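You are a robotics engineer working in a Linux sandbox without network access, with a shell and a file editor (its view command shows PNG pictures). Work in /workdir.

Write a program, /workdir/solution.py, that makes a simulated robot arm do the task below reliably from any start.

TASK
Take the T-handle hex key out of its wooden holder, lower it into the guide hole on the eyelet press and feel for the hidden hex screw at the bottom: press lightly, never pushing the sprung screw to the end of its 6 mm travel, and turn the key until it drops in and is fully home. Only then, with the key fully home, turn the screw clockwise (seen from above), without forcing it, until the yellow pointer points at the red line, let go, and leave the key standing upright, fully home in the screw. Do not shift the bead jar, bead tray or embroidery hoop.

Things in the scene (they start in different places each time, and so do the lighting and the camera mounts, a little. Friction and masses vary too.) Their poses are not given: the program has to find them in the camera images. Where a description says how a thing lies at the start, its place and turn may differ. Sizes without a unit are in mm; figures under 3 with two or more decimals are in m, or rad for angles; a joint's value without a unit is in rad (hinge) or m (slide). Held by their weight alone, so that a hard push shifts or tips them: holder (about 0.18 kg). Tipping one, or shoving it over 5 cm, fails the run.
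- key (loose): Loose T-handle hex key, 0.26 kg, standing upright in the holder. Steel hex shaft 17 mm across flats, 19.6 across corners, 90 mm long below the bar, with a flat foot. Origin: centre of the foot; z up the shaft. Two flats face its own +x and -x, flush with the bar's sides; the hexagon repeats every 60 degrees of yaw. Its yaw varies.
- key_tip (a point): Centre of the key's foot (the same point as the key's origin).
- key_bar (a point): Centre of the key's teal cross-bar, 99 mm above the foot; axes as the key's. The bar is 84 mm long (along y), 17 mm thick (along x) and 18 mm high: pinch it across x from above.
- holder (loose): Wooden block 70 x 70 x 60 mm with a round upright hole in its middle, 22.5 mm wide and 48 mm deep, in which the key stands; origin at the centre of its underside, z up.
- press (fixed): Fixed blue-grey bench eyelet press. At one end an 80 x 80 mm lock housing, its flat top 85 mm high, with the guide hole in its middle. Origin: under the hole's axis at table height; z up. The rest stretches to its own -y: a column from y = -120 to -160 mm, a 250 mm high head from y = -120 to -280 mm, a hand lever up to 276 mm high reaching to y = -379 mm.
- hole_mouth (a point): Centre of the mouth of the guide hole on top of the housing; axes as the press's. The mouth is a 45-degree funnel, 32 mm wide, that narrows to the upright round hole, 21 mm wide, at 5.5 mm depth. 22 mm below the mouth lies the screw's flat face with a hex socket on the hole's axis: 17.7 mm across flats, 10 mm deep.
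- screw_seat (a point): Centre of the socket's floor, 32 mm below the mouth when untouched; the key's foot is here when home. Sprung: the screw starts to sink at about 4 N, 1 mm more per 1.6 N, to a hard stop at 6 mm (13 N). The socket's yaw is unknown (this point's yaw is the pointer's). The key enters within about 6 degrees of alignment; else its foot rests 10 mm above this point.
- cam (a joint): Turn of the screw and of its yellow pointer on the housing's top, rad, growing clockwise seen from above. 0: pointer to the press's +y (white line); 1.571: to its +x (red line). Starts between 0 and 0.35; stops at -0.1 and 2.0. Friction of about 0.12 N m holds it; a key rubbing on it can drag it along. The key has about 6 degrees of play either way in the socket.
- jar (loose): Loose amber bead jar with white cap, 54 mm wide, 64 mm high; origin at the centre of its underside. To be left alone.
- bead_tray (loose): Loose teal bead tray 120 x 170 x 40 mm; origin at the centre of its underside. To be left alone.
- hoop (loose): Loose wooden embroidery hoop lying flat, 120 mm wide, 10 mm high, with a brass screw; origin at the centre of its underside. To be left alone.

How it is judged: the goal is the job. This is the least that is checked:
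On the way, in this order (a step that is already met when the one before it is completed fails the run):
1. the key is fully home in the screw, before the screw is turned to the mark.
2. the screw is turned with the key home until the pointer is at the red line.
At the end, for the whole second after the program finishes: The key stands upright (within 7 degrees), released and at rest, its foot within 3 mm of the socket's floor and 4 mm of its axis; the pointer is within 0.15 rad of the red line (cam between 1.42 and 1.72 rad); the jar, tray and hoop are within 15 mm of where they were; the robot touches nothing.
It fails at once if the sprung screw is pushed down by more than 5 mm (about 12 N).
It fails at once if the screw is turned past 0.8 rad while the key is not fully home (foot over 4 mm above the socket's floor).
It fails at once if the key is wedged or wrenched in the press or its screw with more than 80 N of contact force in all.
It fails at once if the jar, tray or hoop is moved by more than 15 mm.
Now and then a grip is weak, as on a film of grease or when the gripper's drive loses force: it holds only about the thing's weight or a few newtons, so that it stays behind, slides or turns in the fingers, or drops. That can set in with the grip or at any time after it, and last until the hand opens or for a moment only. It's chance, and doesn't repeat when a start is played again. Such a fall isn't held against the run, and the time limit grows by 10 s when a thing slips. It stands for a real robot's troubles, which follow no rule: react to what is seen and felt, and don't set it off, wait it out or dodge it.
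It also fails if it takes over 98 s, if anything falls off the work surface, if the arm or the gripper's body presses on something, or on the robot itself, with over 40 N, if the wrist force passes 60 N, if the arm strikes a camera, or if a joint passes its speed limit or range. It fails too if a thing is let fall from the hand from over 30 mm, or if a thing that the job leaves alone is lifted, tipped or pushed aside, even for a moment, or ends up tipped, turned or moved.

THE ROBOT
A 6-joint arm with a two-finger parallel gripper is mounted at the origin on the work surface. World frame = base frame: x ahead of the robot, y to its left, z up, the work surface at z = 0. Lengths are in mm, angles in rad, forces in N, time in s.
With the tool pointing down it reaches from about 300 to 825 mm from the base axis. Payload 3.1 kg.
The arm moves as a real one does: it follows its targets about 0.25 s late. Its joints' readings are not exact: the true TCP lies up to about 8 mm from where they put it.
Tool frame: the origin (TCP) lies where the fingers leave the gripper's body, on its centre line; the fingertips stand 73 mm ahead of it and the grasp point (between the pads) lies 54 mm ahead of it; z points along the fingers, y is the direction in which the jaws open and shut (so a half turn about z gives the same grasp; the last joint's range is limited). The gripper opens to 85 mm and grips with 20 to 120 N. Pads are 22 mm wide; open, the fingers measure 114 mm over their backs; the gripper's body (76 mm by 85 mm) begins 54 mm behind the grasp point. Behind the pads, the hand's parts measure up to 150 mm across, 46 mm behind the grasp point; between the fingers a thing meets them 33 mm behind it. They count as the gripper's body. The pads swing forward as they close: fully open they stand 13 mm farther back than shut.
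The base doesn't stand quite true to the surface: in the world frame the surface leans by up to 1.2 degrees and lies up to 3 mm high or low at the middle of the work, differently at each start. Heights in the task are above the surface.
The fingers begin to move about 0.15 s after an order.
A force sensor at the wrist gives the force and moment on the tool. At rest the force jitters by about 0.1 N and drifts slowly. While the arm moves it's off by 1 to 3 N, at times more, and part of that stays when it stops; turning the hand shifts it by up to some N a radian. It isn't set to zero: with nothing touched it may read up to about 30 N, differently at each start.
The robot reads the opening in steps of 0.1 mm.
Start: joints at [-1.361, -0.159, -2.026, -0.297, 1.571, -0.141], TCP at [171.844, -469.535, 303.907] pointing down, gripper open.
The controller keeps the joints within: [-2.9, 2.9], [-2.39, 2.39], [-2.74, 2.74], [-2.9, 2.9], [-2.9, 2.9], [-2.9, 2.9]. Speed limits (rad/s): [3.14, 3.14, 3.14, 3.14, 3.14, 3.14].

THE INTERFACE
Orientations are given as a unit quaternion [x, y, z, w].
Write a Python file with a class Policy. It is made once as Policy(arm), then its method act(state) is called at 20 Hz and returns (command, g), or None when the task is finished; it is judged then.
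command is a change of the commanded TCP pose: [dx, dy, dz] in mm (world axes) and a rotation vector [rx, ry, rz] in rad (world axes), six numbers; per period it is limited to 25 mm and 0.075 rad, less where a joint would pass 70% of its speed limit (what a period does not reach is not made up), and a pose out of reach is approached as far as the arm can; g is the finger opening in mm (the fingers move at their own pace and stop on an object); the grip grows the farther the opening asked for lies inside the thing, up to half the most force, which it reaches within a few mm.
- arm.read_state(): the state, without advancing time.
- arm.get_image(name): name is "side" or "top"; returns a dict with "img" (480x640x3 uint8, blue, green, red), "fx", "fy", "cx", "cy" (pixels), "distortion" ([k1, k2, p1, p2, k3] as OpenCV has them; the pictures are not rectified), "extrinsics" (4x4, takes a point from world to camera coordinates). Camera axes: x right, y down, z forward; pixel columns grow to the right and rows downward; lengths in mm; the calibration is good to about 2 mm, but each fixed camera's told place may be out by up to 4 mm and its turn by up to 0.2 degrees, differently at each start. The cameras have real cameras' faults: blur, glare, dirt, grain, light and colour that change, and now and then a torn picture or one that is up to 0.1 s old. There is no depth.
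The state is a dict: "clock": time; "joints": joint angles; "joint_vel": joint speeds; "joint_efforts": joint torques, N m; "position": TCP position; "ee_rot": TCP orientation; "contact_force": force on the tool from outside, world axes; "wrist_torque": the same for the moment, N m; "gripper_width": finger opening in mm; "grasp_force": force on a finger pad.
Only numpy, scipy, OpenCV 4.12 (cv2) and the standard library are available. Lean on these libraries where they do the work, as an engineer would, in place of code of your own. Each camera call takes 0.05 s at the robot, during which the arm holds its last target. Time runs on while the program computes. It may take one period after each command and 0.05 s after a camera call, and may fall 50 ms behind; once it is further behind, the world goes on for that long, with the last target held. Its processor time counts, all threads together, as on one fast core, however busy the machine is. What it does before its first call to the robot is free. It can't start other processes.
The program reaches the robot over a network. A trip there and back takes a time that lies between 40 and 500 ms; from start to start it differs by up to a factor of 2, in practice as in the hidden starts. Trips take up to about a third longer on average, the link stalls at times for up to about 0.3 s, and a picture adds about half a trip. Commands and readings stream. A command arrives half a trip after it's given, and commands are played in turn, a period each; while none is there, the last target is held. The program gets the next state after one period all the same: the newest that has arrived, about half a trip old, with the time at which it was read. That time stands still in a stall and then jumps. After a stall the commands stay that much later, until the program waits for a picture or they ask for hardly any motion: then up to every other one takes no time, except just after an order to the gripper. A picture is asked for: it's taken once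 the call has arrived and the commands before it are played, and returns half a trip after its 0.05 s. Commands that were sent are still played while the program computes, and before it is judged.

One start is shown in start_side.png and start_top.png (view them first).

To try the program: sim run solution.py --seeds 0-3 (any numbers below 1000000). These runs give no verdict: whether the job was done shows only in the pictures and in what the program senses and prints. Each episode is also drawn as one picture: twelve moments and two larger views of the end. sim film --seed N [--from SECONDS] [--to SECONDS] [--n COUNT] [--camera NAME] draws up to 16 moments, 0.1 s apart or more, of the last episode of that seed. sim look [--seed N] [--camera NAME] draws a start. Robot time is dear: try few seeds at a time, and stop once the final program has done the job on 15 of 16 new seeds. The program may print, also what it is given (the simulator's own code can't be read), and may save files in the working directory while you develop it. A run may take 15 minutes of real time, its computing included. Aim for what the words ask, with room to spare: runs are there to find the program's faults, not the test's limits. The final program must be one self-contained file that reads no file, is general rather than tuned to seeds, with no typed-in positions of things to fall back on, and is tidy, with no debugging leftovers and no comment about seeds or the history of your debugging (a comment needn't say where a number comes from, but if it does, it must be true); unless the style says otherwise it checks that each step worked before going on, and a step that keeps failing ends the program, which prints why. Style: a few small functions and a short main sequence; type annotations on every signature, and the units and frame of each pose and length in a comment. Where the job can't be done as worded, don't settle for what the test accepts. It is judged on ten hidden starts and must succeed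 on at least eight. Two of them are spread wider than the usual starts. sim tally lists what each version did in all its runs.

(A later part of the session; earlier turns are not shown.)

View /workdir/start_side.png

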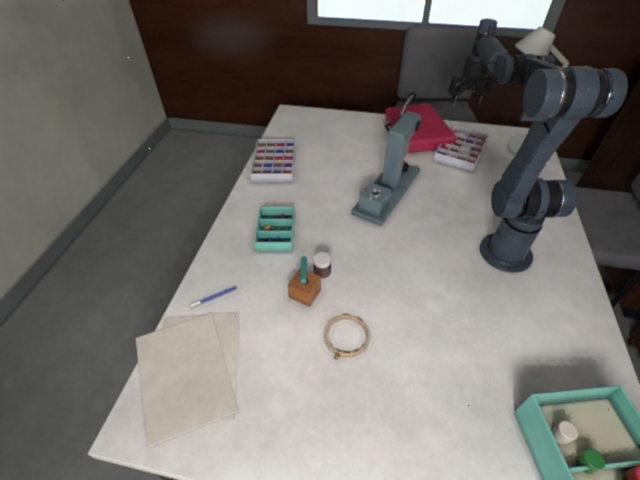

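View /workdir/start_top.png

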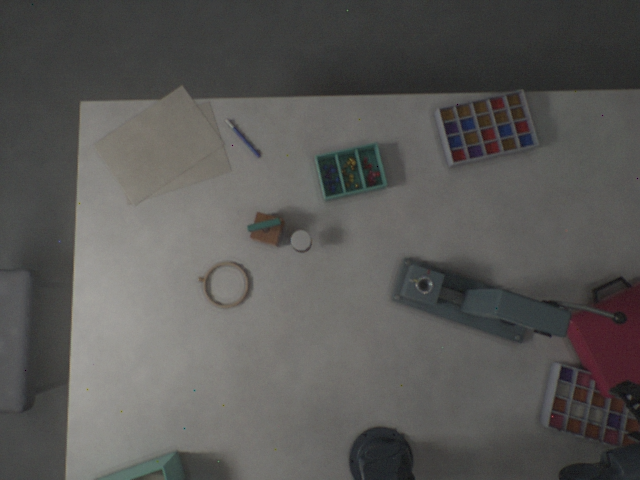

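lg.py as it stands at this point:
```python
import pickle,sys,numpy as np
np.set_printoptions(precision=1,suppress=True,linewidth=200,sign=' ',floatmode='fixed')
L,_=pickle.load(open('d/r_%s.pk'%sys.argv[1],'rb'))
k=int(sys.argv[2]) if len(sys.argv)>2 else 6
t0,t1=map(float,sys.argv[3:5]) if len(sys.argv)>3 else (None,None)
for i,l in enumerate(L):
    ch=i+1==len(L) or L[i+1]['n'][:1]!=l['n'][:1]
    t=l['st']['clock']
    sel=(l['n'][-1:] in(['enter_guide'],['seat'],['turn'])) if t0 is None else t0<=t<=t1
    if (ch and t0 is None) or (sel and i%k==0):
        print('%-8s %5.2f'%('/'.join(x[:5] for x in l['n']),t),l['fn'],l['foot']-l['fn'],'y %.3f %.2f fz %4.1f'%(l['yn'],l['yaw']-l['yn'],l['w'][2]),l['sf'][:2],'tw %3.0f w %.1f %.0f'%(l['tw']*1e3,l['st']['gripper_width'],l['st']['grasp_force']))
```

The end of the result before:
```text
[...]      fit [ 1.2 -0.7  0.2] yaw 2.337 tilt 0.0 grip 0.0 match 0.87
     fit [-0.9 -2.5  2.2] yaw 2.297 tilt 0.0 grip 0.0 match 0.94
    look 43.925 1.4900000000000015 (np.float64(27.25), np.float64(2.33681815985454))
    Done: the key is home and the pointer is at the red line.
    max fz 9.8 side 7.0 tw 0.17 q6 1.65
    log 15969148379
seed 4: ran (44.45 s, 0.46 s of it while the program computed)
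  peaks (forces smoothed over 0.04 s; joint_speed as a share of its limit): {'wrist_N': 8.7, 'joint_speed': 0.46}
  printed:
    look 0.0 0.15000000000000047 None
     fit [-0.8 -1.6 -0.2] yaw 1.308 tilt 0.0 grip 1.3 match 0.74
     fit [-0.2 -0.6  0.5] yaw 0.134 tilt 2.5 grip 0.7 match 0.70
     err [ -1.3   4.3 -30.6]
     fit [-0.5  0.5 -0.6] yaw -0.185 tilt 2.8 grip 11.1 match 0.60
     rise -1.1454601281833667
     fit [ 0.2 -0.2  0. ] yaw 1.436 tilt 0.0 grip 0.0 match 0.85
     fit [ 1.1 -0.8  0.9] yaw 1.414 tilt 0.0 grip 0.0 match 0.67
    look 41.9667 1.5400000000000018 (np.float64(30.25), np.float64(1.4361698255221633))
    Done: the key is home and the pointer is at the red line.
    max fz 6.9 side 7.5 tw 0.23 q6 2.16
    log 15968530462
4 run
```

```bash
cd /workdir; python3 lg.py 15997152153 12; echo; python3 lg.py 16042536211 8 20 47; echo; python3 lg.py 15969148379 8 33 41
```

```text
take_/move 10.15 [ 399.8  192.3   99.0] [  0.5   0.1  21.0] y 1.062 -0.00 fz  0.7 [-0.0  0.0] tw   2 w 16.0 61
gauge/pause 18.20 [ 567.8   63.8   97.1] [ 0.5 -0.1  5.3] y 0.183 0.00 fz  0.0 [ 0.1 -0.0] tw -14 w 16.0 61
enter/feel_ 24.56 [ 589.0   92.8   72.2] [ 2.7 -0.6 -1.6] y 0.827 -0.00 fz  1.9 [ 9.0  1.3] tw  37 w 16.0 61
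seat     25.09 [ 590.8   93.3   65.4] [ 1.8 -1.0 -1.9] y 0.828 -0.00 fz  0.3 [ 0.5  0.5] tw  -4 w 16.0 60
seat     25.71 [ 592.0   93.5   62.2] [ 0.4 -1.2 -1.9] y 0.829 -0.00 fz  0.5 [-2.6  0.7] tw  -6 w 16.0 61
seat     26.30 [ 592.2   92.9   60.0] [-0.7 -0.3 -1.5] y 0.826 -0.00 fz  5.2 [-7.3  2.3] tw -31 w 16.0 62
seat     26.80 [ 591.8   92.8   59.2] [-1.5  0.2 -0.7] y 0.814 -0.10 fz  6.4 [-5.4  2.1] tw  -4 w 16.0 62
seat     27.50 [ 590.8   92.2   58.0] [-0.8  1.1  0.5] y 0.689 -0.11 fz  7.4 [ 1.0  0.6] tw  15 w 16.0 61
seat     28.11 [ 590.3   92.3   58.6] [-0.2  1.1 -0.2] y 0.556 -0.11 fz  6.3 [ 0.5 -0.2] tw  18 w 16.0 61
seat     28.71 [ 590.4   92.0   58.7] [-0.3  1.3 -0.2] y 0.423 -0.10 fz  6.2 [ 1.0 -0.4] tw  17 w 16.0 61
seat     29.31 [ 590.4   91.8   58.6] [-0.1  1.4 -0.2] y 0.291 -0.10 fz  5.9 [ 2.7 -2.3] tw  24 w 16.0 61
seat     29.90 [ 590.4   91.8   58.7] [ 0.5  0.6 -0.2] y 0.161 -0.11 fz  6.0 [ 3.3 -4.7] tw  23 w 16.0 61
seat     30.50 [ 590.4   91.4   58.6] [ 1.0  0.2 -0.1] y 0.030 -0.11 fz  6.2 [ 2.6 -4.5] tw  35 w 16.0 61
seat     31.10 [ 590.3   90.8   58.5] [ 1.7 -0.2 -0.0] y -0.101 -0.11 fz  6.3 [ 3.1 -5.8] tw  58 w 16.0 61
seat     31.71 [ 590.2   90.3   58.4] [ 2.4 -0.8  0.0] y -0.234 -0.11 fz  6.5 [ 3.0 -6.5] tw  42 w 16.0 61
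seat     32.30 [ 590.0   89.9   58.3] [ 3.1 -1.7  0.2] y -0.357 0.06 fz  7.0 [ 2.4 -6.6] tw  42 w 16.0 61
seat     32.90 [ 590.2   89.9   58.4] [ 3.5 -2.9  0.1] y -0.273 0.11 fz  6.8 [ 3.9 -5.1] tw   4 w 16.0 61
seat     33.51 [ 592.5   88.9   58.0] [ 1.6 -2.4  0.5] y -0.137 0.10 fz  7.0 [-1.1  0.2] tw   6 w 16.0 61
seat     34.10 [ 593.3   89.8   58.0] [ 0.3 -3.3  0.5] y -0.003 0.10 fz  6.5 [-3.3 -0.2] tw  -3 w 16.0 61
seat     34.71 [ 593.5   88.6   57.9] [-0.7 -1.6  0.6] y 0.128 0.10 fz  7.9 [-5.6  3.6] tw -39 w 16.0 62
seat     35.30 [ 593.4   89.1   57.8] [-1.7 -1.4  0.7] y 0.258 0.11 fz  7.4 [-6.4  4.4] tw -40 w 16.0 62
seat     35.90 [ 593.2   89.6   57.8] [-2.8 -1.0  0.7] y 0.389 0.11 fz  7.7 [-6.5  5.2] tw -46 w 16.0 62
seat     36.50 [ 592.4   89.9   57.8] [-3.1 -0.3  0.6] y 0.520 0.11 fz  7.4 [-3.4  5.1] tw -39 w 16.0 62
seat     37.10 [ 591.7   90.4   58.0] [-2.8  0.3  0.5] y 0.651 0.11 fz  7.4 [-3.1  5.9] tw -62 w 16.0 62
seat     37.71 [ 591.2   90.9   57.9] [-2.9  1.0  0.5] y 0.784 -0.00 fz  7.3 [-2.9  6.8] tw -55 w 16.0 62
seat     38.29 [ 591.1   91.1   58.2] [-3.2  2.0  0.2] y 0.759 -0.11 fz  6.1 [-0.8  5.0] tw -10 w 16.0 62
seat     38.91 [ 589.0   92.1   59.3] [-0.6  1.5 -0.9] y 0.623 -0.11 fz  4.9 [ 5.5  1.7] tw  26 w 16.0 61
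seat     39.50 [ 589.2   92.0   59.4] [ 0.3  1.8 -0.9] y 0.492 -0.11 fz  5.0 [ 6.3  0.6] tw  47 w 16.0 61
seat     40.10 [ 589.4   91.7   59.4] [ 1.4  2.2 -1.0] y 0.359 -0.10 fz  4.9 [ 6.5  0.3] tw  27 w 16.0 61
seat     40.71 [ 589.7   91.2   59.6] [ 2.3  2.7 -1.2] y 0.235 -0.10 fz  4.0 [ 5.2  0.3] tw  27 w 16.0 61
seat     41.30 [ 592.2   91.4   58.4] [-0.2  2.6  0.0] y 0.104 -0.10 fz  6.3 [-1.0 -0.2] tw   8 w 16.0 61
seat     41.90 [ 592.2   91.7   58.3] [-0.4  1.7  0.2] y -0.027 -0.10 fz  7.0 [-2.4 -5.9] tw  54 w 16.0 62
seat     42.50 [ 592.1   91.1   58.2] [-0.9  1.1  0.2] y -0.158 -0.11 fz  6.9 [-3.3 -7.2] tw  62 w 16.0 62
seat     43.11 [ 592.0   90.6   58.1] [-1.5  0.1  0.3] y -0.291 -0.08 fz  7.0 [-4.3 -7.9] tw  67 w 16.0 62
seat     43.71 [ 591.9   90.4   58.1] [-2.3 -1.3  0.3] y -0.345 0.10 fz  7.2 [-4.4 -7.9] tw  19 w 16.0 62
seat     44.30 [ 591.8   90.4   57.8] [-2.8 -2.6  0.6] y -0.219 0.11 fz  7.7 [-1.6 -5.1] tw   9 w 16.0 62
seat     44.89 [ 589.7   89.3   59.0] [-0.1 -1.8 -0.6] y -0.087 0.11 fz  5.4 [ 5.9  0.4] tw -14 w 16.0 61
seat     45.51 [ 589.6   89.2   58.5] [ 1.3 -1.6 -2.0] y 0.048 0.03 fz  0.4 [ 7.8  0.4] tw -43 w 16.0 61
seat     46.10 [ 590.0   89.3   58.3] [ 2.1 -1.7 -1.8] y 0.078 -0.00 fz  1.3 [ 5.7  0.3] tw -23 w 16.0 61
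seat     46.70 [ 590.2   89.3   56.2] [ 3.1 -1.6 -1.6] y 0.078 -0.00 fz  1.7 [ 7.1  0.4] tw -39 w 16.0 61
seat     47.31 [ 590.8   89.3   52.9] [ 3.8 -1.6 -1.5] y 0.078 -0.00 fz  2.2 [ 6.2  0.4] tw -40 w 16.0 61
seat     47.91 [ 593.2   90.0   48.9] [ 1.7 -2.2 -0.0] y 0.081 -0.00 fz  6.1 [-5.7 -0.3] tw -48 w 16.0 61
seat     48.10 [ 593.4   90.4   48.1] [ 1.0 -2.6  0.7] y 0.082 -0.00 fz  7.6 [-7.6 -0.9] tw -57 w 16.0 61
turn     48.91 [ 593.5   90.3   48.1] [-0.2 -2.7  0.7] y 0.075 -0.08 fz  7.6 [-9.0 -1.0] tw -32 w 16.0 61
turn     49.52 [ 593.7   89.9   48.4] [-2.0 -2.5  0.5] y -0.035 -0.09 fz  6.9 [-7.9 -1.6] tw  22 w 16.0 61
turn     50.11 [ 592.9   89.3   47.9] [-2.7 -2.2  1.0] y -0.150 -0.12 fz  8.0 [-7.0 -1.8] tw 143 w 16.0 62
turn     50.71 [ 592.0   88.2   48.3] [-2.8 -1.5  0.6] y -0.345 -0.19 fz  7.3 [-4.9 -1.6] tw 155 w 16.0 62
turn     51.32 [ 591.1   87.0   48.2] [-2.8 -0.6  0.6] y -0.618 -0.19 fz  6.8 [-5.2 -1.6] tw 174 w 16.0 62
turn     51.92 [ 590.1   86.2   48.0] [-2.9 -0.1  0.8] y -0.889 -0.19 fz  8.0 [-6.3 -1.7] tw 197 w 16.0 62
turn     52.51 [ 588.9   85.8   47.9] [-2.9  0.1  1.0] y -1.155 -0.19 fz  8.0 [-7.0 -1.7] tw 217 w 16.0 62
turn     53.12 [ 587.5   85.6   47.8] [-2.9 -0.1  1.0] y -1.429 -0.12 fz  7.5 [-7.1 -1.3] tw 230 w 16.0 62
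turn     53.72 [ 586.5   85.5   48.3] [-3.1 -0.2  0.5] y -1.540 -0.01 fz  7.4 [-5.2 -0.8] tw 226 w 16.0 62
stand/arriv 56.91 [548.4 -92.4 240.0] [ -9.4 -16.6  -5.0] y -1.872 -0.03 fz  3.5 [ 0.2 -0.0] tw 104 w 56.0 0
         56.96 [545.9 -98.2 239.9] [ -6.8 -10.8  -4.9] y -1.882 -0.02 fz  3.5 [ 0.2 -0.0] tw 108 w 56.0 0

enter/move 20.02 [ 553.9 -112.8   98.0] [11.4  5.6 -2.6] y 0.201 0.02 fz -0.5 [ 0.0  0.0] tw  -7 w 15.9 60
enter/move 20.42 [ 564.4 -107.6   94.4] [  0.9   0.5 -10.7] y 0.222 0.00 fz -0.1 [-0.0  0.0] tw  -3 w 15.9 60
enter/arriv 20.82 [ 566.0 -107.6   86.4] [-0.7  0.5 -2.7] y 0.223 0.00 fz -0.2 [-0.1  0.0] tw -11 w 15.9 60
enter/tare 21.23 [ 565.3 -107.3   84.0] [-0.0  0.2 -0.3] y 0.223 -0.00 fz  0.1 [-0.0  0.0] tw  -7 w 15.9 60
enter/feel_ 21.62 [ 565.2 -107.4   83.2] [ 0.1  0.3 -2.0] y 0.223 0.00 fz -0.1 [ 0.0 -0.0] tw  -5 w 15.9 60
enter/feel_ 22.02 [ 565.2 -107.4   81.1] [ 0.1  0.2 -2.0] y 0.223 -0.00 fz  0.1 [-0.0 -0.0] tw  -3 w 15.9 60
enter/feel_ 22.43 [ 565.2 -107.4   79.2] [ 0.1  0.2 -2.0] y 0.223 -0.00 fz  0.2 [ 0.0 -0.0] tw  -6 w 15.9 60
enter/feel_ 22.82 [ 565.5 -107.2   78.0] [-0.2  0.1 -1.4] y 0.224 -0.00 fz  2.9 [ 0.1  1.9] tw  -7 w 15.9 60
enter/feel_ 23.23 [ 565.5 -106.9   77.3] [-0.2  0.1 -0.7] y 0.224 -0.00 fz  6.1 [-0.3  3.8] tw   4 w 15.9 61
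enter/feel_ 23.62 [ 565.4 -106.8   77.1] [-0.1  0.6 -0.4] y 0.224 -0.00 fz  7.6 [ 0.1  5.0] tw  11 w 15.9 61
enter/feel_ 24.02 [ 565.3 -106.4   76.8] [ 0.0  0.7 -0.1] y 0.225 -0.00 fz  7.2 [ 0.4  4.7] tw   4 w 15.9 61
enter/feel_ 24.42 [ 565.2 -106.0   76.5] [ 0.2  0.9  0.1] y 0.224 -0.00 fz  6.8 [ 0.6  4.3] tw  -2 w 15.9 61
enter/feel_ 24.82 [ 565.2 -105.7   76.4] [ 0.3  1.0  0.3] y 0.223 0.00 fz  5.8 [ 0.7  3.7] tw   9 w 15.9 61
enter/feel_ 25.23 [ 565.2 -105.3   76.2] [ 0.3  0.9  0.4] y 0.223 0.00 fz  5.0 [ 0.6  3.1] tw   6 w 15.9 60
enter/feel_ 25.62 [ 565.0 -104.6   75.7] [ 0.6  0.5 -1.2] y 0.223 -0.00 fz  3.6 [ 0.6  2.6] tw   1 w 15.9 60
enter/feel_ 26.02 [ 565.5 -104.3   75.2] [ 0.0  0.6 -0.9] y 0.224 -0.00 fz  6.2 [-1.2  3.9] tw -16 w 15.9 61
enter/feel_ 26.43 [ 565.2 -103.9   73.9] [ 0.2  0.7 -1.1] y 0.223 -0.00 fz  3.9 [ 0.3  4.1] tw   7 w 15.9 60
enter/feel_ 26.82 [ 564.9 -103.5   72.3] [ 0.6  0.7 -1.6] y 0.223 0.00 fz  1.8 [ 0.1  3.4] tw  -2 w 15.9 60
enter/feel_ 27.22 [ 565.2 -103.2   70.7] [ 0.3  0.8 -1.9] y 0.223 0.00 fz  0.3 [ 0.3  3.0] tw  -5 w 15.9 60
seat     27.62 [ 565.3 -102.9   68.8] [ 0.2  0.8 -4.0] y 0.223 0.00 fz  0.2 [ 0.0  2.3] tw  -5 w 15.9 60
seat     28.02 [ 565.3 -102.7   65.0] [ 0.2  0.7 -2.0] y 0.223 0.00 fz  0.1 [ 0.0  1.2] tw  -5 w 15.9 60
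seat     28.36 [ 565.4 -102.5   63.5] [ 0.2  0.5 -2.0] y 0.223 0.00 fz  0.2 [-0.1  0.4] tw  -4 w 15.9 60
seat     28.82 [ 565.4 -102.3   61.3] [ 0.2  0.4 -2.0] y 0.223 0.00 fz  0.0 [-0.0  0.1] tw  -3 w 15.9 60
seat     29.23 [ 565.4 -102.2   59.4] [ 0.2  0.3 -2.0] y 0.223 -0.00 fz  0.1 [ 0.0 -0.0] tw  -6 w 15.9 60
seat     29.62 [ 565.7 -102.3   58.4] [-0.2  0.3 -1.2] y 0.223 -0.00 fz  4.4 [-1.5  0.7] tw -12 w 15.9 61
seat     30.02 [ 565.6 -102.2   57.6] [-0.1  0.3 -0.5] y 0.222 -0.06 fz  5.6 [-0.8  0.4] tw -11 w 15.9 61
seat     30.43 [ 565.5 -102.1   57.4] [-0.0  0.2 -0.3] y 0.158 -0.09 fz  5.4 [ 0.2 -0.4] tw   3 w 15.9 61
seat     30.63 [ 565.4 -102.0   57.3] [ 0.0  0.1 -0.2] y 0.113 -0.11 fz  5.7 [ 0.6 -0.5] tw  13 w 15.9 61
seat     31.23 [ 565.3 -101.8   57.1] [ 0.1 -0.1  0.0] y 0.021 -0.10 fz  5.7 [ 0.2 -1.5] tw   8 w 15.9 61
seat     31.62 [ 565.2 -102.2   57.1] [ 0.3  0.2  0.1] y -0.051 -0.11 fz  6.0 [ 0.6 -1.3] tw   2 w 15.9 61
seat     32.02 [ 565.2 -102.2   57.0] [ 0.3  0.1  0.1] y -0.139 -0.11 fz  6.0 [ 1.2 -1.3] tw   8 w 15.9 61
seat     32.42 [ 565.2 -102.3   56.9] [ 0.4  0.0  0.2] y -0.226 -0.11 fz  6.5 [ 1.6 -1.2] tw  11 w 15.9 61
seat     32.83 [ 565.2 -102.3   56.7] [ 0.7 -0.1  0.4] y -0.316 -0.11 fz  6.6 [ 2.5 -1.1] tw  18 w 15.9 61
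seat     33.23 [ 565.5 -102.5   56.7] [ 0.6 -0.0  0.5] y -0.404 -0.11 fz  6.1 [ 1.8 -0.8] tw  24 w 15.9 61
seat     33.62 [ 565.7 -102.7   56.8] [ 0.5  0.1  0.3] y -0.491 -0.11 fz  6.4 [ 0.9 -0.8] tw  28 w 15.9 61
seat     34.02 [ 566.0 -102.8   56.9] [ 0.3  0.2  0.2] y -0.580 -0.11 fz  5.8 [ 1.2 -1.4] tw  34 w 15.9 61
seat     34.42 [ 566.2 -102.8   56.9] [ 0.2  0.1  0.2] y -0.666 -0.11 fz  6.8 [ 0.9 -1.1] tw  38 w 15.9 61
seat     34.82 [ 566.4 -103.0   56.9] [ 0.1  0.2  0.3] y -0.754 -0.09 fz  6.5 [ 0.6 -1.0] tw  32 w 15.9 61
seat     35.23 [ 566.5 -103.2   56.8] [-0.1  0.3  0.3] y -0.834 -0.10 fz  6.1 [ 0.2 -1.1] tw  29 w 15.9 61
seat     35.62 [ 566.8 -103.3   56.8] [-0.3  0.4  0.3] y -0.921 -0.03 fz  6.6 [-0.6 -1.2] tw  30 w 15.9 61
seat     36.02 [ 566.4 -103.3   57.2] [-0.0  0.3 -0.0] y -0.956 0.09 fz  6.0 [-0.0 -1.2] tw  21 w 15.9 61
seat     36.42 [ 566.2 -103.3   57.2] [ 0.3  0.2 -0.1] y -0.877 0.10 fz  6.0 [ 0.9 -0.4] tw  22 w 15.9 61
seat     36.83 [ 566.0 -103.1   57.3] [ 0.6  0.1 -0.1] y -0.789 0.10 fz  5.8 [ 1.4 -0.5] tw  11 w 15.9 61
seat     37.23 [ 565.7 -103.2   57.3] [ 0.9  0.1 -0.1] y -0.701 0.10 fz  5.4 [ 1.5 -0.5] tw  11 w 15.9 61
seat     37.59 [ 566.2 -103.4   57.2] [ 0.6  0.3 -0.1] y -0.620 0.11 fz  6.0 [ 0.1  0.7] tw   7 w 15.9 61
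seat     38.02 [ 566.6 -103.3   57.1] [ 0.1  0.2  0.0] y -0.539 0.09 fz  6.0 [-0.7  0.9] tw   7 w 15.9 61
seat     38.42 [ 566.7 -103.3   57.2] [ 0.0  0.3 -0.0] y -0.471 0.11 fz  5.6 [-0.6  1.2] tw   0 w 15.9 61
seat     38.83 [ 566.3 -102.9   56.1] [ 0.5  0.1 -2.1] y -0.385 0.04 fz -0.6 [ 1.7  2.0] tw   5 w 15.9 60
seat     39.22 [ 567.0 -103.0   54.8] [-0.0  0.4 -1.9] y -0.351 0.00 fz  0.4 [-0.2  3.3] tw  -1 w 15.9 60
seat     39.61 [ 567.5 -103.0   54.1] [-0.9  0.9 -1.8] y -0.352 0.00 fz  1.0 [-4.0  4.2] tw -28 w 15.9 60
seat     40.02 [ 567.0 -102.7   53.0] [-0.8  1.1 -1.8] y -0.351 0.00 fz  0.9 [-2.7  3.3] tw -19 w 15.9 60
seat     40.38 [ 566.4 -102.3   52.0] [-0.3  1.0 -2.0] y -0.349 0.00 fz  0.2 [ 0.0  1.7] tw   9 w 15.9 60
seat     40.83 [ 566.1 -102.0   50.3] [ 0.1  0.7 -1.9] y -0.349 0.00 fz  0.3 [ 1.3  0.5] tw   1 w 15.9 60
seat     41.23 [ 566.2 -102.0   49.2] [-0.0  0.7 -1.6] y -0.349 -0.00 fz  3.6 [ 0.3  0.1] tw  -2 w 15.9 61
turn     41.62 [ 566.2 -101.9   48.2] [-0.0  0.6 -0.6] y -0.349 -0.01 fz  5.5 [ 0.4 -0.2] tw   2 w 15.9 61
turn     42.42 [ 566.1 -101.8   47.7] [ 0.2  0.5 -0.2] y -0.366 -0.07 fz  6.4 [ 1.1 -0.6] tw  11 w 15.9 61
turn     42.83 [ 566.2 -101.6   47.7] [ 0.2  0.2 -0.1] y -0.440 -0.08 fz  6.3 [ 1.0 -1.2] tw  26 w 15.9 61
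turn     43.23 [ 566.3 -102.1   47.7] [ 0.2  0.6 -0.2] y -0.515 -0.08 fz  6.7 [ 1.8 -1.4] tw  66 w 15.9 61
turn     43.63 [ 566.4 -102.4   47.7] [ 0.2  0.7 -0.2] y -0.609 -0.16 fz  6.4 [ 1.8 -1.6] tw 153 w 15.9 61
turn     44.02 [ 566.5 -102.7   47.4] [ 0.4  0.8  0.2] y -0.763 -0.18 fz  6.4 [ 2.7 -1.9] tw 162 w 15.9 61
turn     44.43 [ 566.7 -103.0   47.1] [ 0.6  0.9  0.4] y -0.890 -0.24 fz  7.1 [ 3.3 -2.0] tw 164 w 15.9 61
turn     44.83 [ 567.0 -103.5   46.7] [ 0.7  1.1  0.8] y -1.065 -0.24 fz  7.7 [ 3.2 -2.0] tw 161 w 15.9 61
turn     45.23 [ 567.3 -103.8   46.2] [ 0.8  1.2  1.4] y -1.245 -0.24 fz  8.7 [ 2.4 -2.8] tw 167 w 15.9 61
turn     45.62 [ 567.5 -104.2   45.5] [ 0.7  1.3  2.1] y -1.421 -0.24 fz  8.4 [ 1.8 -3.0] tw 180 w 15.9 61
stand/finge 46.03 [ 567.7 -104.7   44.6] [ 0.6  1.6  2.9] y -1.605 -0.15 fz 10.7 [ 1.1 -3.4] tw 174 w 15.9 61
stand/finge 46.43 [ 567.2 -102.0   42.8] [ 1.1 -1.1  4.8] y -1.739 -0.02 fz  1.7 [ 0.5 -0.6] tw  25 w 36.7 0
stand/move 46.83 [ 566.5 -106.7   45.6] [ 0.8 -1.8  5.1] y -1.753 -0.00 fz  2.5 [ 0.4 -0.6] tw  30 w 56.0 0

seat     33.35 [459.6 -29.5  57.5] [-0.0  0.2 -2.0] y 0.581 0.00 fz  0.2 [ 0.0  0.1] tw   0 w 15.9 61
seat     33.75 [459.9 -29.4  56.3] [-0.4  0.1 -1.6] y 0.581 -0.00 fz  3.8 [-1.2  0.5] tw  -4 w 15.9 61
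seat     34.16 [459.7 -29.3  55.1] [-0.2 -0.0 -0.4] y 0.581 -0.06 fz  5.3 [-0.5  0.0] tw  -3 w 15.9 61
seat     34.54 [459.5 -29.0  53.2] [ 0.2 -0.2 -2.0] y 0.538 -0.01 fz  0.2 [ 0.7  0.3] tw  -2 w 15.9 61
seat     34.95 [459.6 -29.0  51.0] [ 0.1 -0.3 -2.0] y 0.527 -0.00 fz  0.2 [ 0.3  0.3] tw  -5 w 15.9 61
seat     35.36 [459.6 -29.0  49.0] [-0.0 -0.2 -2.0] y 0.527 -0.00 fz  0.1 [ 0.2  0.2] tw  -7 w 15.9 61
seat     35.75 [459.7 -29.0  47.1] [-0.1 -0.2 -2.0] y 0.527 -0.00 fz  0.2 [ 0.2  0.3] tw   2 w 15.9 61
seat     36.15 [460.0 -29.2  46.0] [-0.4 -0.0 -0.9] y 0.526 -0.00 fz  5.1 [-0.9  0.6] tw  -5 w 15.9 61
turn     36.98 [459.8 -29.4  45.4] [-0.2  0.2 -0.2] y 0.525 -0.05 fz  6.5 [ 0.7  1.0] tw  -2 w 15.9 61
turn     37.37 [459.6 -29.2  45.2] [-0.0  0.0 -0.0] y 0.474 -0.08 fz  7.1 [ 0.8  0.8] tw  21 w 15.9 61
turn     37.77 [459.5 -29.2  45.0] [ 0.2  0.2  0.1] y 0.397 -0.09 fz  7.3 [ 2.4  0.9] tw 108 w 15.9 62
turn     38.17 [459.4 -29.1  44.7] [ 0.7  0.1  0.4] y 0.294 -0.17 fz  7.5 [ 4.1  0.3] tw 145 w 15.9 62
turn     38.57 [459.3 -29.2  44.2] [ 1.5  0.3  0.9] y 0.126 -0.18 fz  8.9 [ 6.2 -0.3] tw 160 w 15.9 62
turn     38.98 [459.8 -29.4  44.0] [ 1.8  0.3  1.1] y -0.057 -0.18 fz  9.0 [ 6.3 -0.8] tw 172 w 15.9 62
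turn     39.38 [460.4 -29.6  43.8] [ 1.9  0.4  1.3] y -0.237 -0.18 fz  9.1 [ 5.3 -1.0] tw 163 w 15.9 62
turn     39.77 [460.9 -30.1  43.6] [ 2.0  0.8  1.5] y -0.418 -0.18 fz  9.2 [ 4.3 -1.0] tw 164 w 15.9 62
turn     40.17 [461.3 -30.6  43.4] [ 2.0  1.2  1.7] y -0.599 -0.18 fz  9.4 [ 3.3 -1.0] tw 156 w 15.9 62
turn     40.58 [461.7 -31.1  43.3] [ 1.9  1.5  1.8] y -0.780 -0.18 fz  9.8 [ 1.9 -0.7] tw 148 w 15.9 62
stand/finge 40.98 [462.1 -31.5  43.1] [ 1.5  1.9  2.0] y -0.954 -0.05 fz 10.5 [-0.5 -0.1] tw 155 w 15.9 62
```

```bash
cd /workdir; cat > kin.py <<'E'
import pickle,numpy as np,sys
from scipy.spatial.transform import Rotation as R
from scipy.optimize import least_squares
np.set_printoptions(precision=1,suppress=True,linewidth=220,sign=' ',floatmode='fixed')
def load(n): return pickle.load(open('d/r_%s.pk'%n,'rb'))[0]
def fk(q,p):
    l1,l2,l3,l4,l5,d,x0=p
    a=-q[1]; b=a+q[2]*S[0]; c=b+q[3]*S[1]
    return a,b,c
L=load('15997152153')+load('16042536211')
Q=np.array([l['st']['joints'] for l in L]);P=np.array([l['st']['position'] for l in L]);Rr=R.from_quat([l['st']['ee_rot'] for l in L])
print(Q[300]*57.3,Q[700]*57.3)
a=Q[:,1];b=a-Q[:,2];c=b+Q[:,3]
print((c*57.3)[[0,300,700]])
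rad=P[:,0]*np.cos(Q[:,0])+P[:,1]*np.sin(Q[:,0]);tan=-P[:,0]*np.sin(Q[:,0])+P[:,1]*np.cos(Q[:,0])
for nm,y,A in(('rad',rad,np.c_[np.sin(a),np.sin(b),np.cos(b),c,a*0+1]),('z',P[:,2],np.c_[np.cos(a),np.cos(b),np.sin(b),c,a*0+1]),('tan',tan,np.c_[Q[:,4]-np.pi/2,a*0+1])):
    x=np.linalg.lstsq(A,y,rcond=None)[0];print(nm,x,(A@x-y).std())
def show(n,t0,t1,k):
    L=[l for l in load(n) if t0<l['st']['clock']<t1];q0=L[0]['st']['joints']
    for l in L[::k]:
        s=l['st'];z=R.from_quat(s['ee_rot']).apply([0,0,1])
        print('%.2f'%s['clock'],l['foot']-l['fn'],'dq',(s['joints']-q0)[:5]*1e3,'ef',s['joint_efforts'][:5],'tilt',z[:2]*1e3,'F',l['w'][:3],'sf',l['sf'][:2])
    print()
show('15997152153',22,35,10);show('15997152153',48,54,10);show('16042536211',41,47.5,8);show('15969148379',36,41,10)
E
python3 kin.py
```

```text
[  -0.7    7.7 -111.4  -29.2   90.0  -11.2] [   1.7   14.2 -108.0  -32.1   90.3  -30.5]
[ 90.8  89.9  90.1]
rad [ 338.1  356.4   -0.0 -160.0  458.9] 0.002325332819229064
z [ 338.0  356.4   -0.0 -207.6  400.4] 0.0019263049515123583
tan [ 159.9   70.3] 9.079540857768038e-07
22.06 [-0.1 -0.3 -1.9] dq [ 0.0  0.0  0.0  0.0  0.0] ef [  3.6 -14.6  11.4  -7.7   0.5] tilt [ 0.4  1.6] F [ 0.2  0.0  0.4] sf [ 0.2  0.2]
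22.56 [-0.3 -0.7 -1.4] dq [ 0.6  2.6 -2.1 -6.4  0.7] ef [  3.2 -13.2   9.7  -6.6  -1.0] tilt [ 2.0  2.3] F [ 1.5  0.5  2.9] sf [ 1.6  0.6]
23.05 [ 0.0 -1.0 -0.9] dq [ 1.7  3.7 -2.5 -8.0 -1.2] ef [ -0.8 -11.7   7.9  -5.2  -1.0] tilt [ 2.2  0.5] F [ 3.3  0.8  5.7] sf [ 3.3  0.8]
23.55 [ 0.5 -1.0 -0.4] dq [ 1.9  5.0 -2.2 -8.3 -1.3] ef [ -5.3 -10.7   9.2  -3.3  -1.1] tilt [ 1.6  0.3] F [ 4.5  1.0  7.6] sf [ 4.7  1.0]
24.05 [ 1.4 -0.8  0.5] dq [ 1.9  6.6 -2.0 -8.5 -1.3] ef [ -4.2 -10.3  13.3  -2.9  -1.2] tilt [ 0.3  0.3] F [ 6.2  1.1  8.0] sf [ 6.2  1.2]
24.56 [ 2.7 -0.6 -1.6] dq [ 1.9 12.2 -2.3 -9.0 -1.2] ef [ -3.8 -12.5  14.9  -4.3  -1.2] tilt [-5.1  0.2] F [ 8.6  1.3  1.9] sf [ 9.0  1.3]
25.05 [ 1.8 -0.9 -2.0] dq [  2.7  27.0  -3.7 -24.2  -2.0] ef [ -5.2 -15.1  11.3  -7.7  -1.0] tilt [-6.0 -0.6] F [ 1.5  0.4  0.2] sf [ 1.2  0.5]
25.55 [ 0.6 -1.7 -2.0] dq [  4.1  34.5  -6.3 -38.8  -2.4] ef [ -4.3 -15.3  11.9  -8.4  -0.3] tilt [-1.4 -0.8] F [-1.5 -0.2  0.1] sf [-1.4  0.0]
26.05 [-0.1 -0.4 -1.7] dq [  1.9  39.1 -10.1 -47.6  -1.5] ef [ -5.9 -15.5  12.8  -9.2  -0.0] tilt [-1.1  0.0] F [-4.5  2.0  1.3] sf [-4.9  2.1]
26.54 [-1.1 -0.1 -1.1] dq [  2.0  39.8 -13.4 -54.4  -1.5] ef [ -5.3 -14.4  11.5  -8.7  -0.0] tilt [ 1.6  0.2] F [-7.0  2.2  5.8] sf [-7.2  2.2]
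27.04 [-1.5  0.5 -0.3] dq [  1.9  39.7 -16.3 -57.4  -1.6] ef [ -3.8 -21.9   9.9  -7.4  -0.0] tilt [ 1.8 -0.0] F [-3.7  2.1  6.7] sf [-3.8  2.0]
27.56 [-0.7  1.2  0.3] dq [  1.5  37.8 -20.1 -58.1  -2.3] ef [  0.8 -31.2   8.1  -4.7   0.3] tilt [ 0.7 -0.7] F [ 0.9  0.2  6.9] sf [ 1.0  0.4]
28.05 [-0.3  1.1 -0.1] dq [  2.9  35.7 -21.5 -57.9  -4.9] ef [  4.0 -31.6   8.5  -2.3   0.9] tilt [ 1.3 -3.2] F [ 1.0 -0.2  6.3] sf [ 0.6 -0.2]
28.55 [-0.3  1.3 -0.2] dq [  2.5  35.3 -21.5 -57.3  -2.8] ef [  4.3 -31.6   8.1  -0.8   1.0] tilt [ 0.9 -1.2] F [ 1.5 -0.8  6.3] sf [ 0.4 -0.6]
29.05 [-0.2  1.8 -0.1] dq [  1.9  35.0 -21.9 -56.9  -1.6] ef [  4.3 -31.2   7.9  -0.6   0.9] tilt [ 0.4 -0.0] F [ 2.9 -0.4  6.2] sf [ 2.0 -0.3]
29.55 [ 0.2  1.0 -0.2] dq [  3.7  35.0 -21.9 -57.0  -3.4] ef [  7.4 -30.1   8.3  -0.2   1.5] tilt [ 0.6 -1.8] F [ 3.7 -4.7  6.1] sf [ 3.2 -4.6]
30.05 [ 0.6  0.5 -0.2] dq [  3.8  35.0 -21.9 -57.0  -3.4] ef [  7.0 -27.9  10.1   0.0   1.5] tilt [ 0.6 -1.8] F [ 4.0 -5.0  6.2] sf [ 3.1 -4.7]
30.55 [ 1.1  0.2 -0.1] dq [  3.8  35.0 -22.0 -56.9  -3.5] ef [  6.0 -25.4  12.4   0.3   1.5] tilt [ 0.5 -1.9] F [ 3.4 -5.5  6.2] sf [ 2.5 -4.7]
31.05 [ 1.6 -0.1 -0.0] dq [  3.6  35.0 -21.9 -56.2  -3.8] ef [  5.1 -22.9  14.6  -0.2   1.5] tilt [-0.1 -2.3] F [ 3.8 -6.5  6.3] sf [ 3.1 -5.8]
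31.55 [ 2.2 -0.7  0.0] dq [  3.5  34.9 -21.9 -55.9  -4.1] ef [  3.7 -20.1  17.1  -0.2   1.5] tilt [-0.4 -2.5] F [ 3.6 -7.0  6.6] sf [ 3.1 -6.3]
32.05 [ 2.8 -1.3  0.1] dq [  3.5  34.9 -21.9 -55.4  -4.2] ef [  2.0 -17.0  19.8  -0.3   1.5] tilt [-0.9 -2.6] F [ 3.1 -7.6  6.7] sf [ 2.7 -6.6]
32.54 [ 3.3 -2.3  0.2] dq [  3.5  34.9 -21.9 -55.2  -4.0] ef [ -0.6 -15.2  21.6  -0.3   1.5] tilt [-1.1 -2.5] F [ 3.3 -7.2  6.7] sf [ 2.8 -6.4]
33.05 [ 3.7 -3.1  0.1] dq [  2.6  34.9 -21.8 -55.3  -3.1] ef [ -1.8 -14.4  22.3  -0.2   1.5] tilt [-0.9 -1.5] F [ 4.2 -4.5  7.1] sf [ 3.9 -4.0]
33.55 [ 1.4 -2.1  0.5] dq [ -1.6  41.2 -14.6 -53.5   2.7] ef [ -4.3 -12.5  24.2  -1.7   0.1] tilt [-2.0  4.2] F [-1.7 -0.4  7.0] sf [-1.7  0.2]
34.04 [ 0.3 -3.1  0.5] dq [  0.5  43.0 -12.4 -53.3  -1.6] ef [ -4.3 -13.1  25.0  -3.5  -0.7] tilt [-1.7 -0.0] F [-3.3 -1.2  6.6] sf [-3.3 -0.2]
34.56 [-0.5 -1.7  0.5] dq [ -3.2  42.9 -12.5 -53.2   2.8] ef [ -6.9 -18.0  21.8  -5.3  -1.9] tilt [-1.9  4.3] F [-4.1  3.2  7.9] sf [-4.8  3.5]

48.01 [ 1.4 -2.6  0.5] dq [ 0.0  0.0  0.0  0.0  0.0] ef [ -4.0 -13.3  26.3  -8.7  -0.5] tilt [-4.2 -0.9] F [-5.8 -1.4  6.9] sf [-6.7 -1.0]
48.91 [-0.2 -2.7  0.7] dq [-0.0  0.9 -0.1 -1.8 -0.0] ef [ -4.3 -17.3  20.9  -9.2  -0.5] tilt [-3.4 -0.9] F [-8.2 -1.3  7.6] sf [-9.0 -1.0]
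49.41 [-1.8 -2.5  0.4] dq [-0.1  0.8 -0.0 -2.7 -0.2] ef [ -3.8 -25.6  13.5  -9.3  -0.5] tilt [-2.3 -1.1] F [-7.2 -1.8  6.9] sf [-7.9 -1.3]
49.92 [-2.6 -2.4  1.1] dq [-0.3  0.7 -2.3 -4.7 -0.3] ef [ -3.4 -33.6  10.8  -8.5  -0.5] tilt [-2.5 -1.2] F [-6.9 -2.3  8.3] sf [-7.7 -1.8]
50.42 [-2.8 -2.0  0.7] dq [-0.8 -2.2 -5.7 -6.5 -0.3] ef [ -3.1 -32.4  10.2  -8.0  -0.5] tilt [-1.1 -1.1] F [-4.7 -2.5  7.5] sf [-5.5 -1.7]
50.91 [-2.8 -1.2  0.6] dq [-1.5 -3.9 -7.7 -7.3 -0.3] ef [ -2.1 -32.4  10.1  -7.8  -0.4] tilt [-0.7 -1.1] F [-3.6 -2.1  7.3] sf [-4.8 -1.6]
51.42 [-2.8 -0.5  0.7] dq [-2.0 -4.8 -9.0 -7.3 -0.3] ef [ -1.1 -32.4  10.2  -8.0  -0.4] tilt [-1.0 -1.1] F [-3.8 -2.4  7.6] sf [-5.3 -1.6]
51.92 [-2.9 -0.1  0.8] dq [ -2.3  -5.4 -10.0  -7.2  -0.4] ef [ -0.6 -32.3  10.5  -8.1  -0.4] tilt [-1.5 -1.2] F [-5.4 -3.3  8.0] sf [-6.3 -1.7]
52.41 [-2.9  0.1  0.9] dq [ -2.3  -6.3 -11.3  -7.1  -0.4] ef [ -0.3 -32.3  10.6  -8.3  -0.4] tilt [-2.0 -1.2] F [-5.9 -2.4  8.0] sf [-7.0 -1.8]
52.92 [-2.9 -0.0  1.0] dq [ -2.2  -7.4 -12.7  -7.1  -0.2] ef [ -0.5 -32.2  10.6  -8.6  -0.4] tilt [-2.3 -1.1] F [-6.5 -2.4  8.2] sf [-7.1 -1.5]
53.41 [-3.0 -0.2  0.9] dq [ -2.2  -8.9 -14.4  -7.8  -0.1] ef [ -0.9 -32.3  10.6  -8.3  -0.5] tilt [-1.9 -0.9] F [-6.3 -2.7  8.2] sf [-6.6 -0.9]
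53.91 [-2.0 -0.1 -0.4] dq [ -2.3 -14.9 -20.7 -11.8  -0.0] ef [ -1.6 -31.9   8.6  -6.5  -0.2] tilt [ 1.9 -0.7] F [-0.5 -2.5  6.1] sf [-0.8 -0.8]

41.02 [ 0.2  0.7 -1.9] dq [ 0.0  0.0  0.0  0.0  0.0] ef [  3.5 -14.4  10.3  -7.3  -0.4] tilt [ 0.4 -1.2] F [ 1.6 -0.0  0.5] sf [ 1.6  0.1]
41.41 [-0.0  0.6 -1.0] dq [ 0.2  2.2 -1.0 -4.2 -0.2] ef [  3.7 -12.5   9.0  -6.7   0.3] tilt [ 1.2 -1.7] F [-0.2 -0.4  4.7] sf [ 0.1  0.0]
42.23 [ 0.1  0.6 -0.2] dq [ 0.3  3.3 -1.6 -4.9 -0.2] ef [  4.2 -11.9   8.0  -5.6   0.8] tilt [ 0.3 -1.4] F [ 0.9 -0.9  6.2] sf [ 1.1 -0.6]
42.62 [ 0.2  0.3 -0.1] dq [ 0.3  3.3 -1.8 -4.9 -1.0] ef [  3.0 -11.9   8.0  -5.0   0.8] tilt [-0.1 -2.1] F [ 1.2 -0.9  6.2] sf [ 1.1 -0.7]
43.03 [ 0.2  0.5 -0.1] dq [-1.3  3.2 -1.8 -5.0  0.4] ef [  1.0 -12.2   7.7  -4.3   1.0] tilt [ 0.4 -0.8] F [ 1.5 -1.9  6.3] sf [ 1.4 -1.3]
43.43 [ 0.2  0.8 -0.2] dq [-2.8  3.2 -1.8 -5.0  1.4] ef [  0.9 -12.8   6.9  -3.7   0.9] tilt [ 0.8  0.1] F [ 2.1 -1.4  6.0] sf [ 1.9 -1.5]
43.80 [ 0.4  0.7  0.0] dq [-4.0  3.2 -2.4 -5.2  1.3] ef [  0.1 -13.9   7.1  -3.4   0.9] tilt [ 0.4  0.1] F [ 2.8 -1.5  6.5] sf [ 2.7 -1.9]
44.23 [ 0.6  0.8  0.3] dq [-5.7  3.1 -3.0 -5.3  1.4] ef [ -0.1 -16.8   6.8  -3.1   0.8] tilt [-0.0  0.3] F [ 2.9 -2.5  6.6] sf [ 3.2 -1.9]
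44.63 [ 0.7  1.0  0.6] dq [-7.5  3.1 -3.7 -5.3  1.4] ef [ -2.3 -18.6   6.6  -3.3   0.8] tilt [-0.6  0.5] F [ 2.5 -2.3  7.0] sf [ 3.4 -2.0]
45.03 [ 0.8  1.1  1.1] dq [-9.1  3.0 -4.7 -5.3  1.0] ef [ -4.3 -20.9   6.5  -3.5   0.8] tilt [-1.7  0.5] F [ 2.2 -3.5  7.8] sf [ 2.7 -2.5]
45.42 [ 0.7  1.2  1.7] dq [-10.6   2.9  -6.1  -5.3   0.9] ef [ -3.3 -23.8   6.3  -3.7   0.8] tilt [-2.9  0.8] F [ 1.3 -3.0  8.7] sf [ 2.1 -2.9]
45.83 [ 0.7  1.3  2.5] dq [-11.9   2.8  -7.7  -5.3   0.7] ef [ -3.1 -27.5   6.1  -4.0   0.8] tilt [-4.4  1.1] F [ 0.3 -3.5  9.9] sf [ 1.4 -3.2]
46.22 [ 0.6  1.7  2.9] dq [-13.0   1.5 -10.0  -5.3   0.6] ef [ -2.9 -27.8   6.2  -4.4   0.8] tilt [-5.4  1.2] F [ 0.3 -3.6 10.6] sf [ 0.5 -3.5]
46.62 [ 0.2 -5.2  3.3] dq [ -3.8  -1.4 -13.8  -4.5   9.1] ef [ -5.2 -33.3  13.9  -6.4  -0.2] tilt [-4.5  9.8] F [-0.3 -0.9  2.3] sf [ 0.5 -0.5]
47.03 [ 0.9 -0.4 26.5] dq [-10.2  -4.8 -13.9  -5.6   2.4] ef [ -4.3 -34.2  21.4  -6.1  -0.8] tilt [-2.2  2.1] F [ 0.3 -0.7  2.4] sf [ 0.4 -0.6]
47.42 [  0.0   0.3  75.4] dq [-10.6 -53.6  25.2  79.2   1.5] ef [ -4.3 -33.8  26.9  -1.7  -0.8] tilt [ 0.4  0.3] F [-0.5 -1.0  1.5] sf [ 0.4 -0.6]

36.05 [-0.4 -0.1 -1.3] dq [ 0.0  0.0  0.0  0.0  0.0] ef [-5.4 -5.7  9.1 -7.1 -0.1] tilt [ 1.7 -0.3] F [-0.9  0.5  4.7] sf [-0.9  0.5]
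36.98 [-0.2  0.2 -0.2] dq [-0.8  1.6 -1.4 -2.0  0.3] ef [-4.4 -4.9  7.8 -5.7 -0.8] tilt [ 0.8  0.2] F [ 0.5  1.1  6.5] sf [ 0.7  1.0]
37.47 [ 0.0 -0.0 -0.0] dq [-0.8  2.3 -1.3 -2.2  0.2] ef [-5.4 -4.7  9.0 -4.8 -1.2] tilt [ 0.4  0.2] F [ 1.4  0.2  7.2] sf [ 1.1  0.7]
37.96 [ 0.4  0.2  0.2] dq [-1.8  3.2 -1.1 -2.4 -0.1] ef [-4.9 -4.2 12.4 -3.7 -1.3] tilt [-0.1 -0.1] F [ 3.5  0.7  6.9] sf [ 3.2  0.8]
38.48 [ 1.3  0.3  0.8] dq [-3.7  5.0 -0.7 -2.9 -0.6] ef [-4.3 -3.5 16.4 -3.7 -1.1] tilt [-1.1 -0.3] F [ 5.0  0.4  8.3] sf [ 5.7 -0.1]
38.98 [ 1.8  0.3  1.1] dq [-6.0  7.6  1.1 -2.9 -0.9] ef [-3.9 -3.3 17.4 -3.9 -1.1] tilt [-2.0 -0.4] F [ 5.2 -1.3  9.0] sf [ 6.3 -0.8]
39.47 [ 2.0  0.5  1.3] dq [-8.4 10.4  3.3 -2.8 -1.7] ef [-3.8 -3.4 17.8 -4.1 -0.8] tilt [-2.9 -1.1] F [ 4.6 -0.8  9.2] sf [ 5.1 -1.1]
39.97 [ 2.0  0.9  1.6] dq [-11.8  12.0   4.2  -2.7  -1.8] ef [-3.8 -3.5 18.4 -4.3 -0.8] tilt [-3.6 -1.0] F [ 3.2 -1.0  9.4] sf [ 3.7 -1.0]
40.47 [ 2.0  1.4  1.8] dq [-15.0  12.3   4.1  -2.5  -2.4] ef [-3.8 -4.0 18.2 -4.3 -0.8] tilt [-4.3 -1.4] F [ 1.8 -0.9  9.7] sf [ 2.3 -0.7]
40.98 [ 1.5  1.9  2.0] dq [-16.9  12.3   3.9  -2.2  -5.1] ef [-4.0 -7.5 16.1 -4.2 -0.8] tilt [-5.5 -3.9] F [-0.6  0.1 10.5] sf [-0.5 -0.1]
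```

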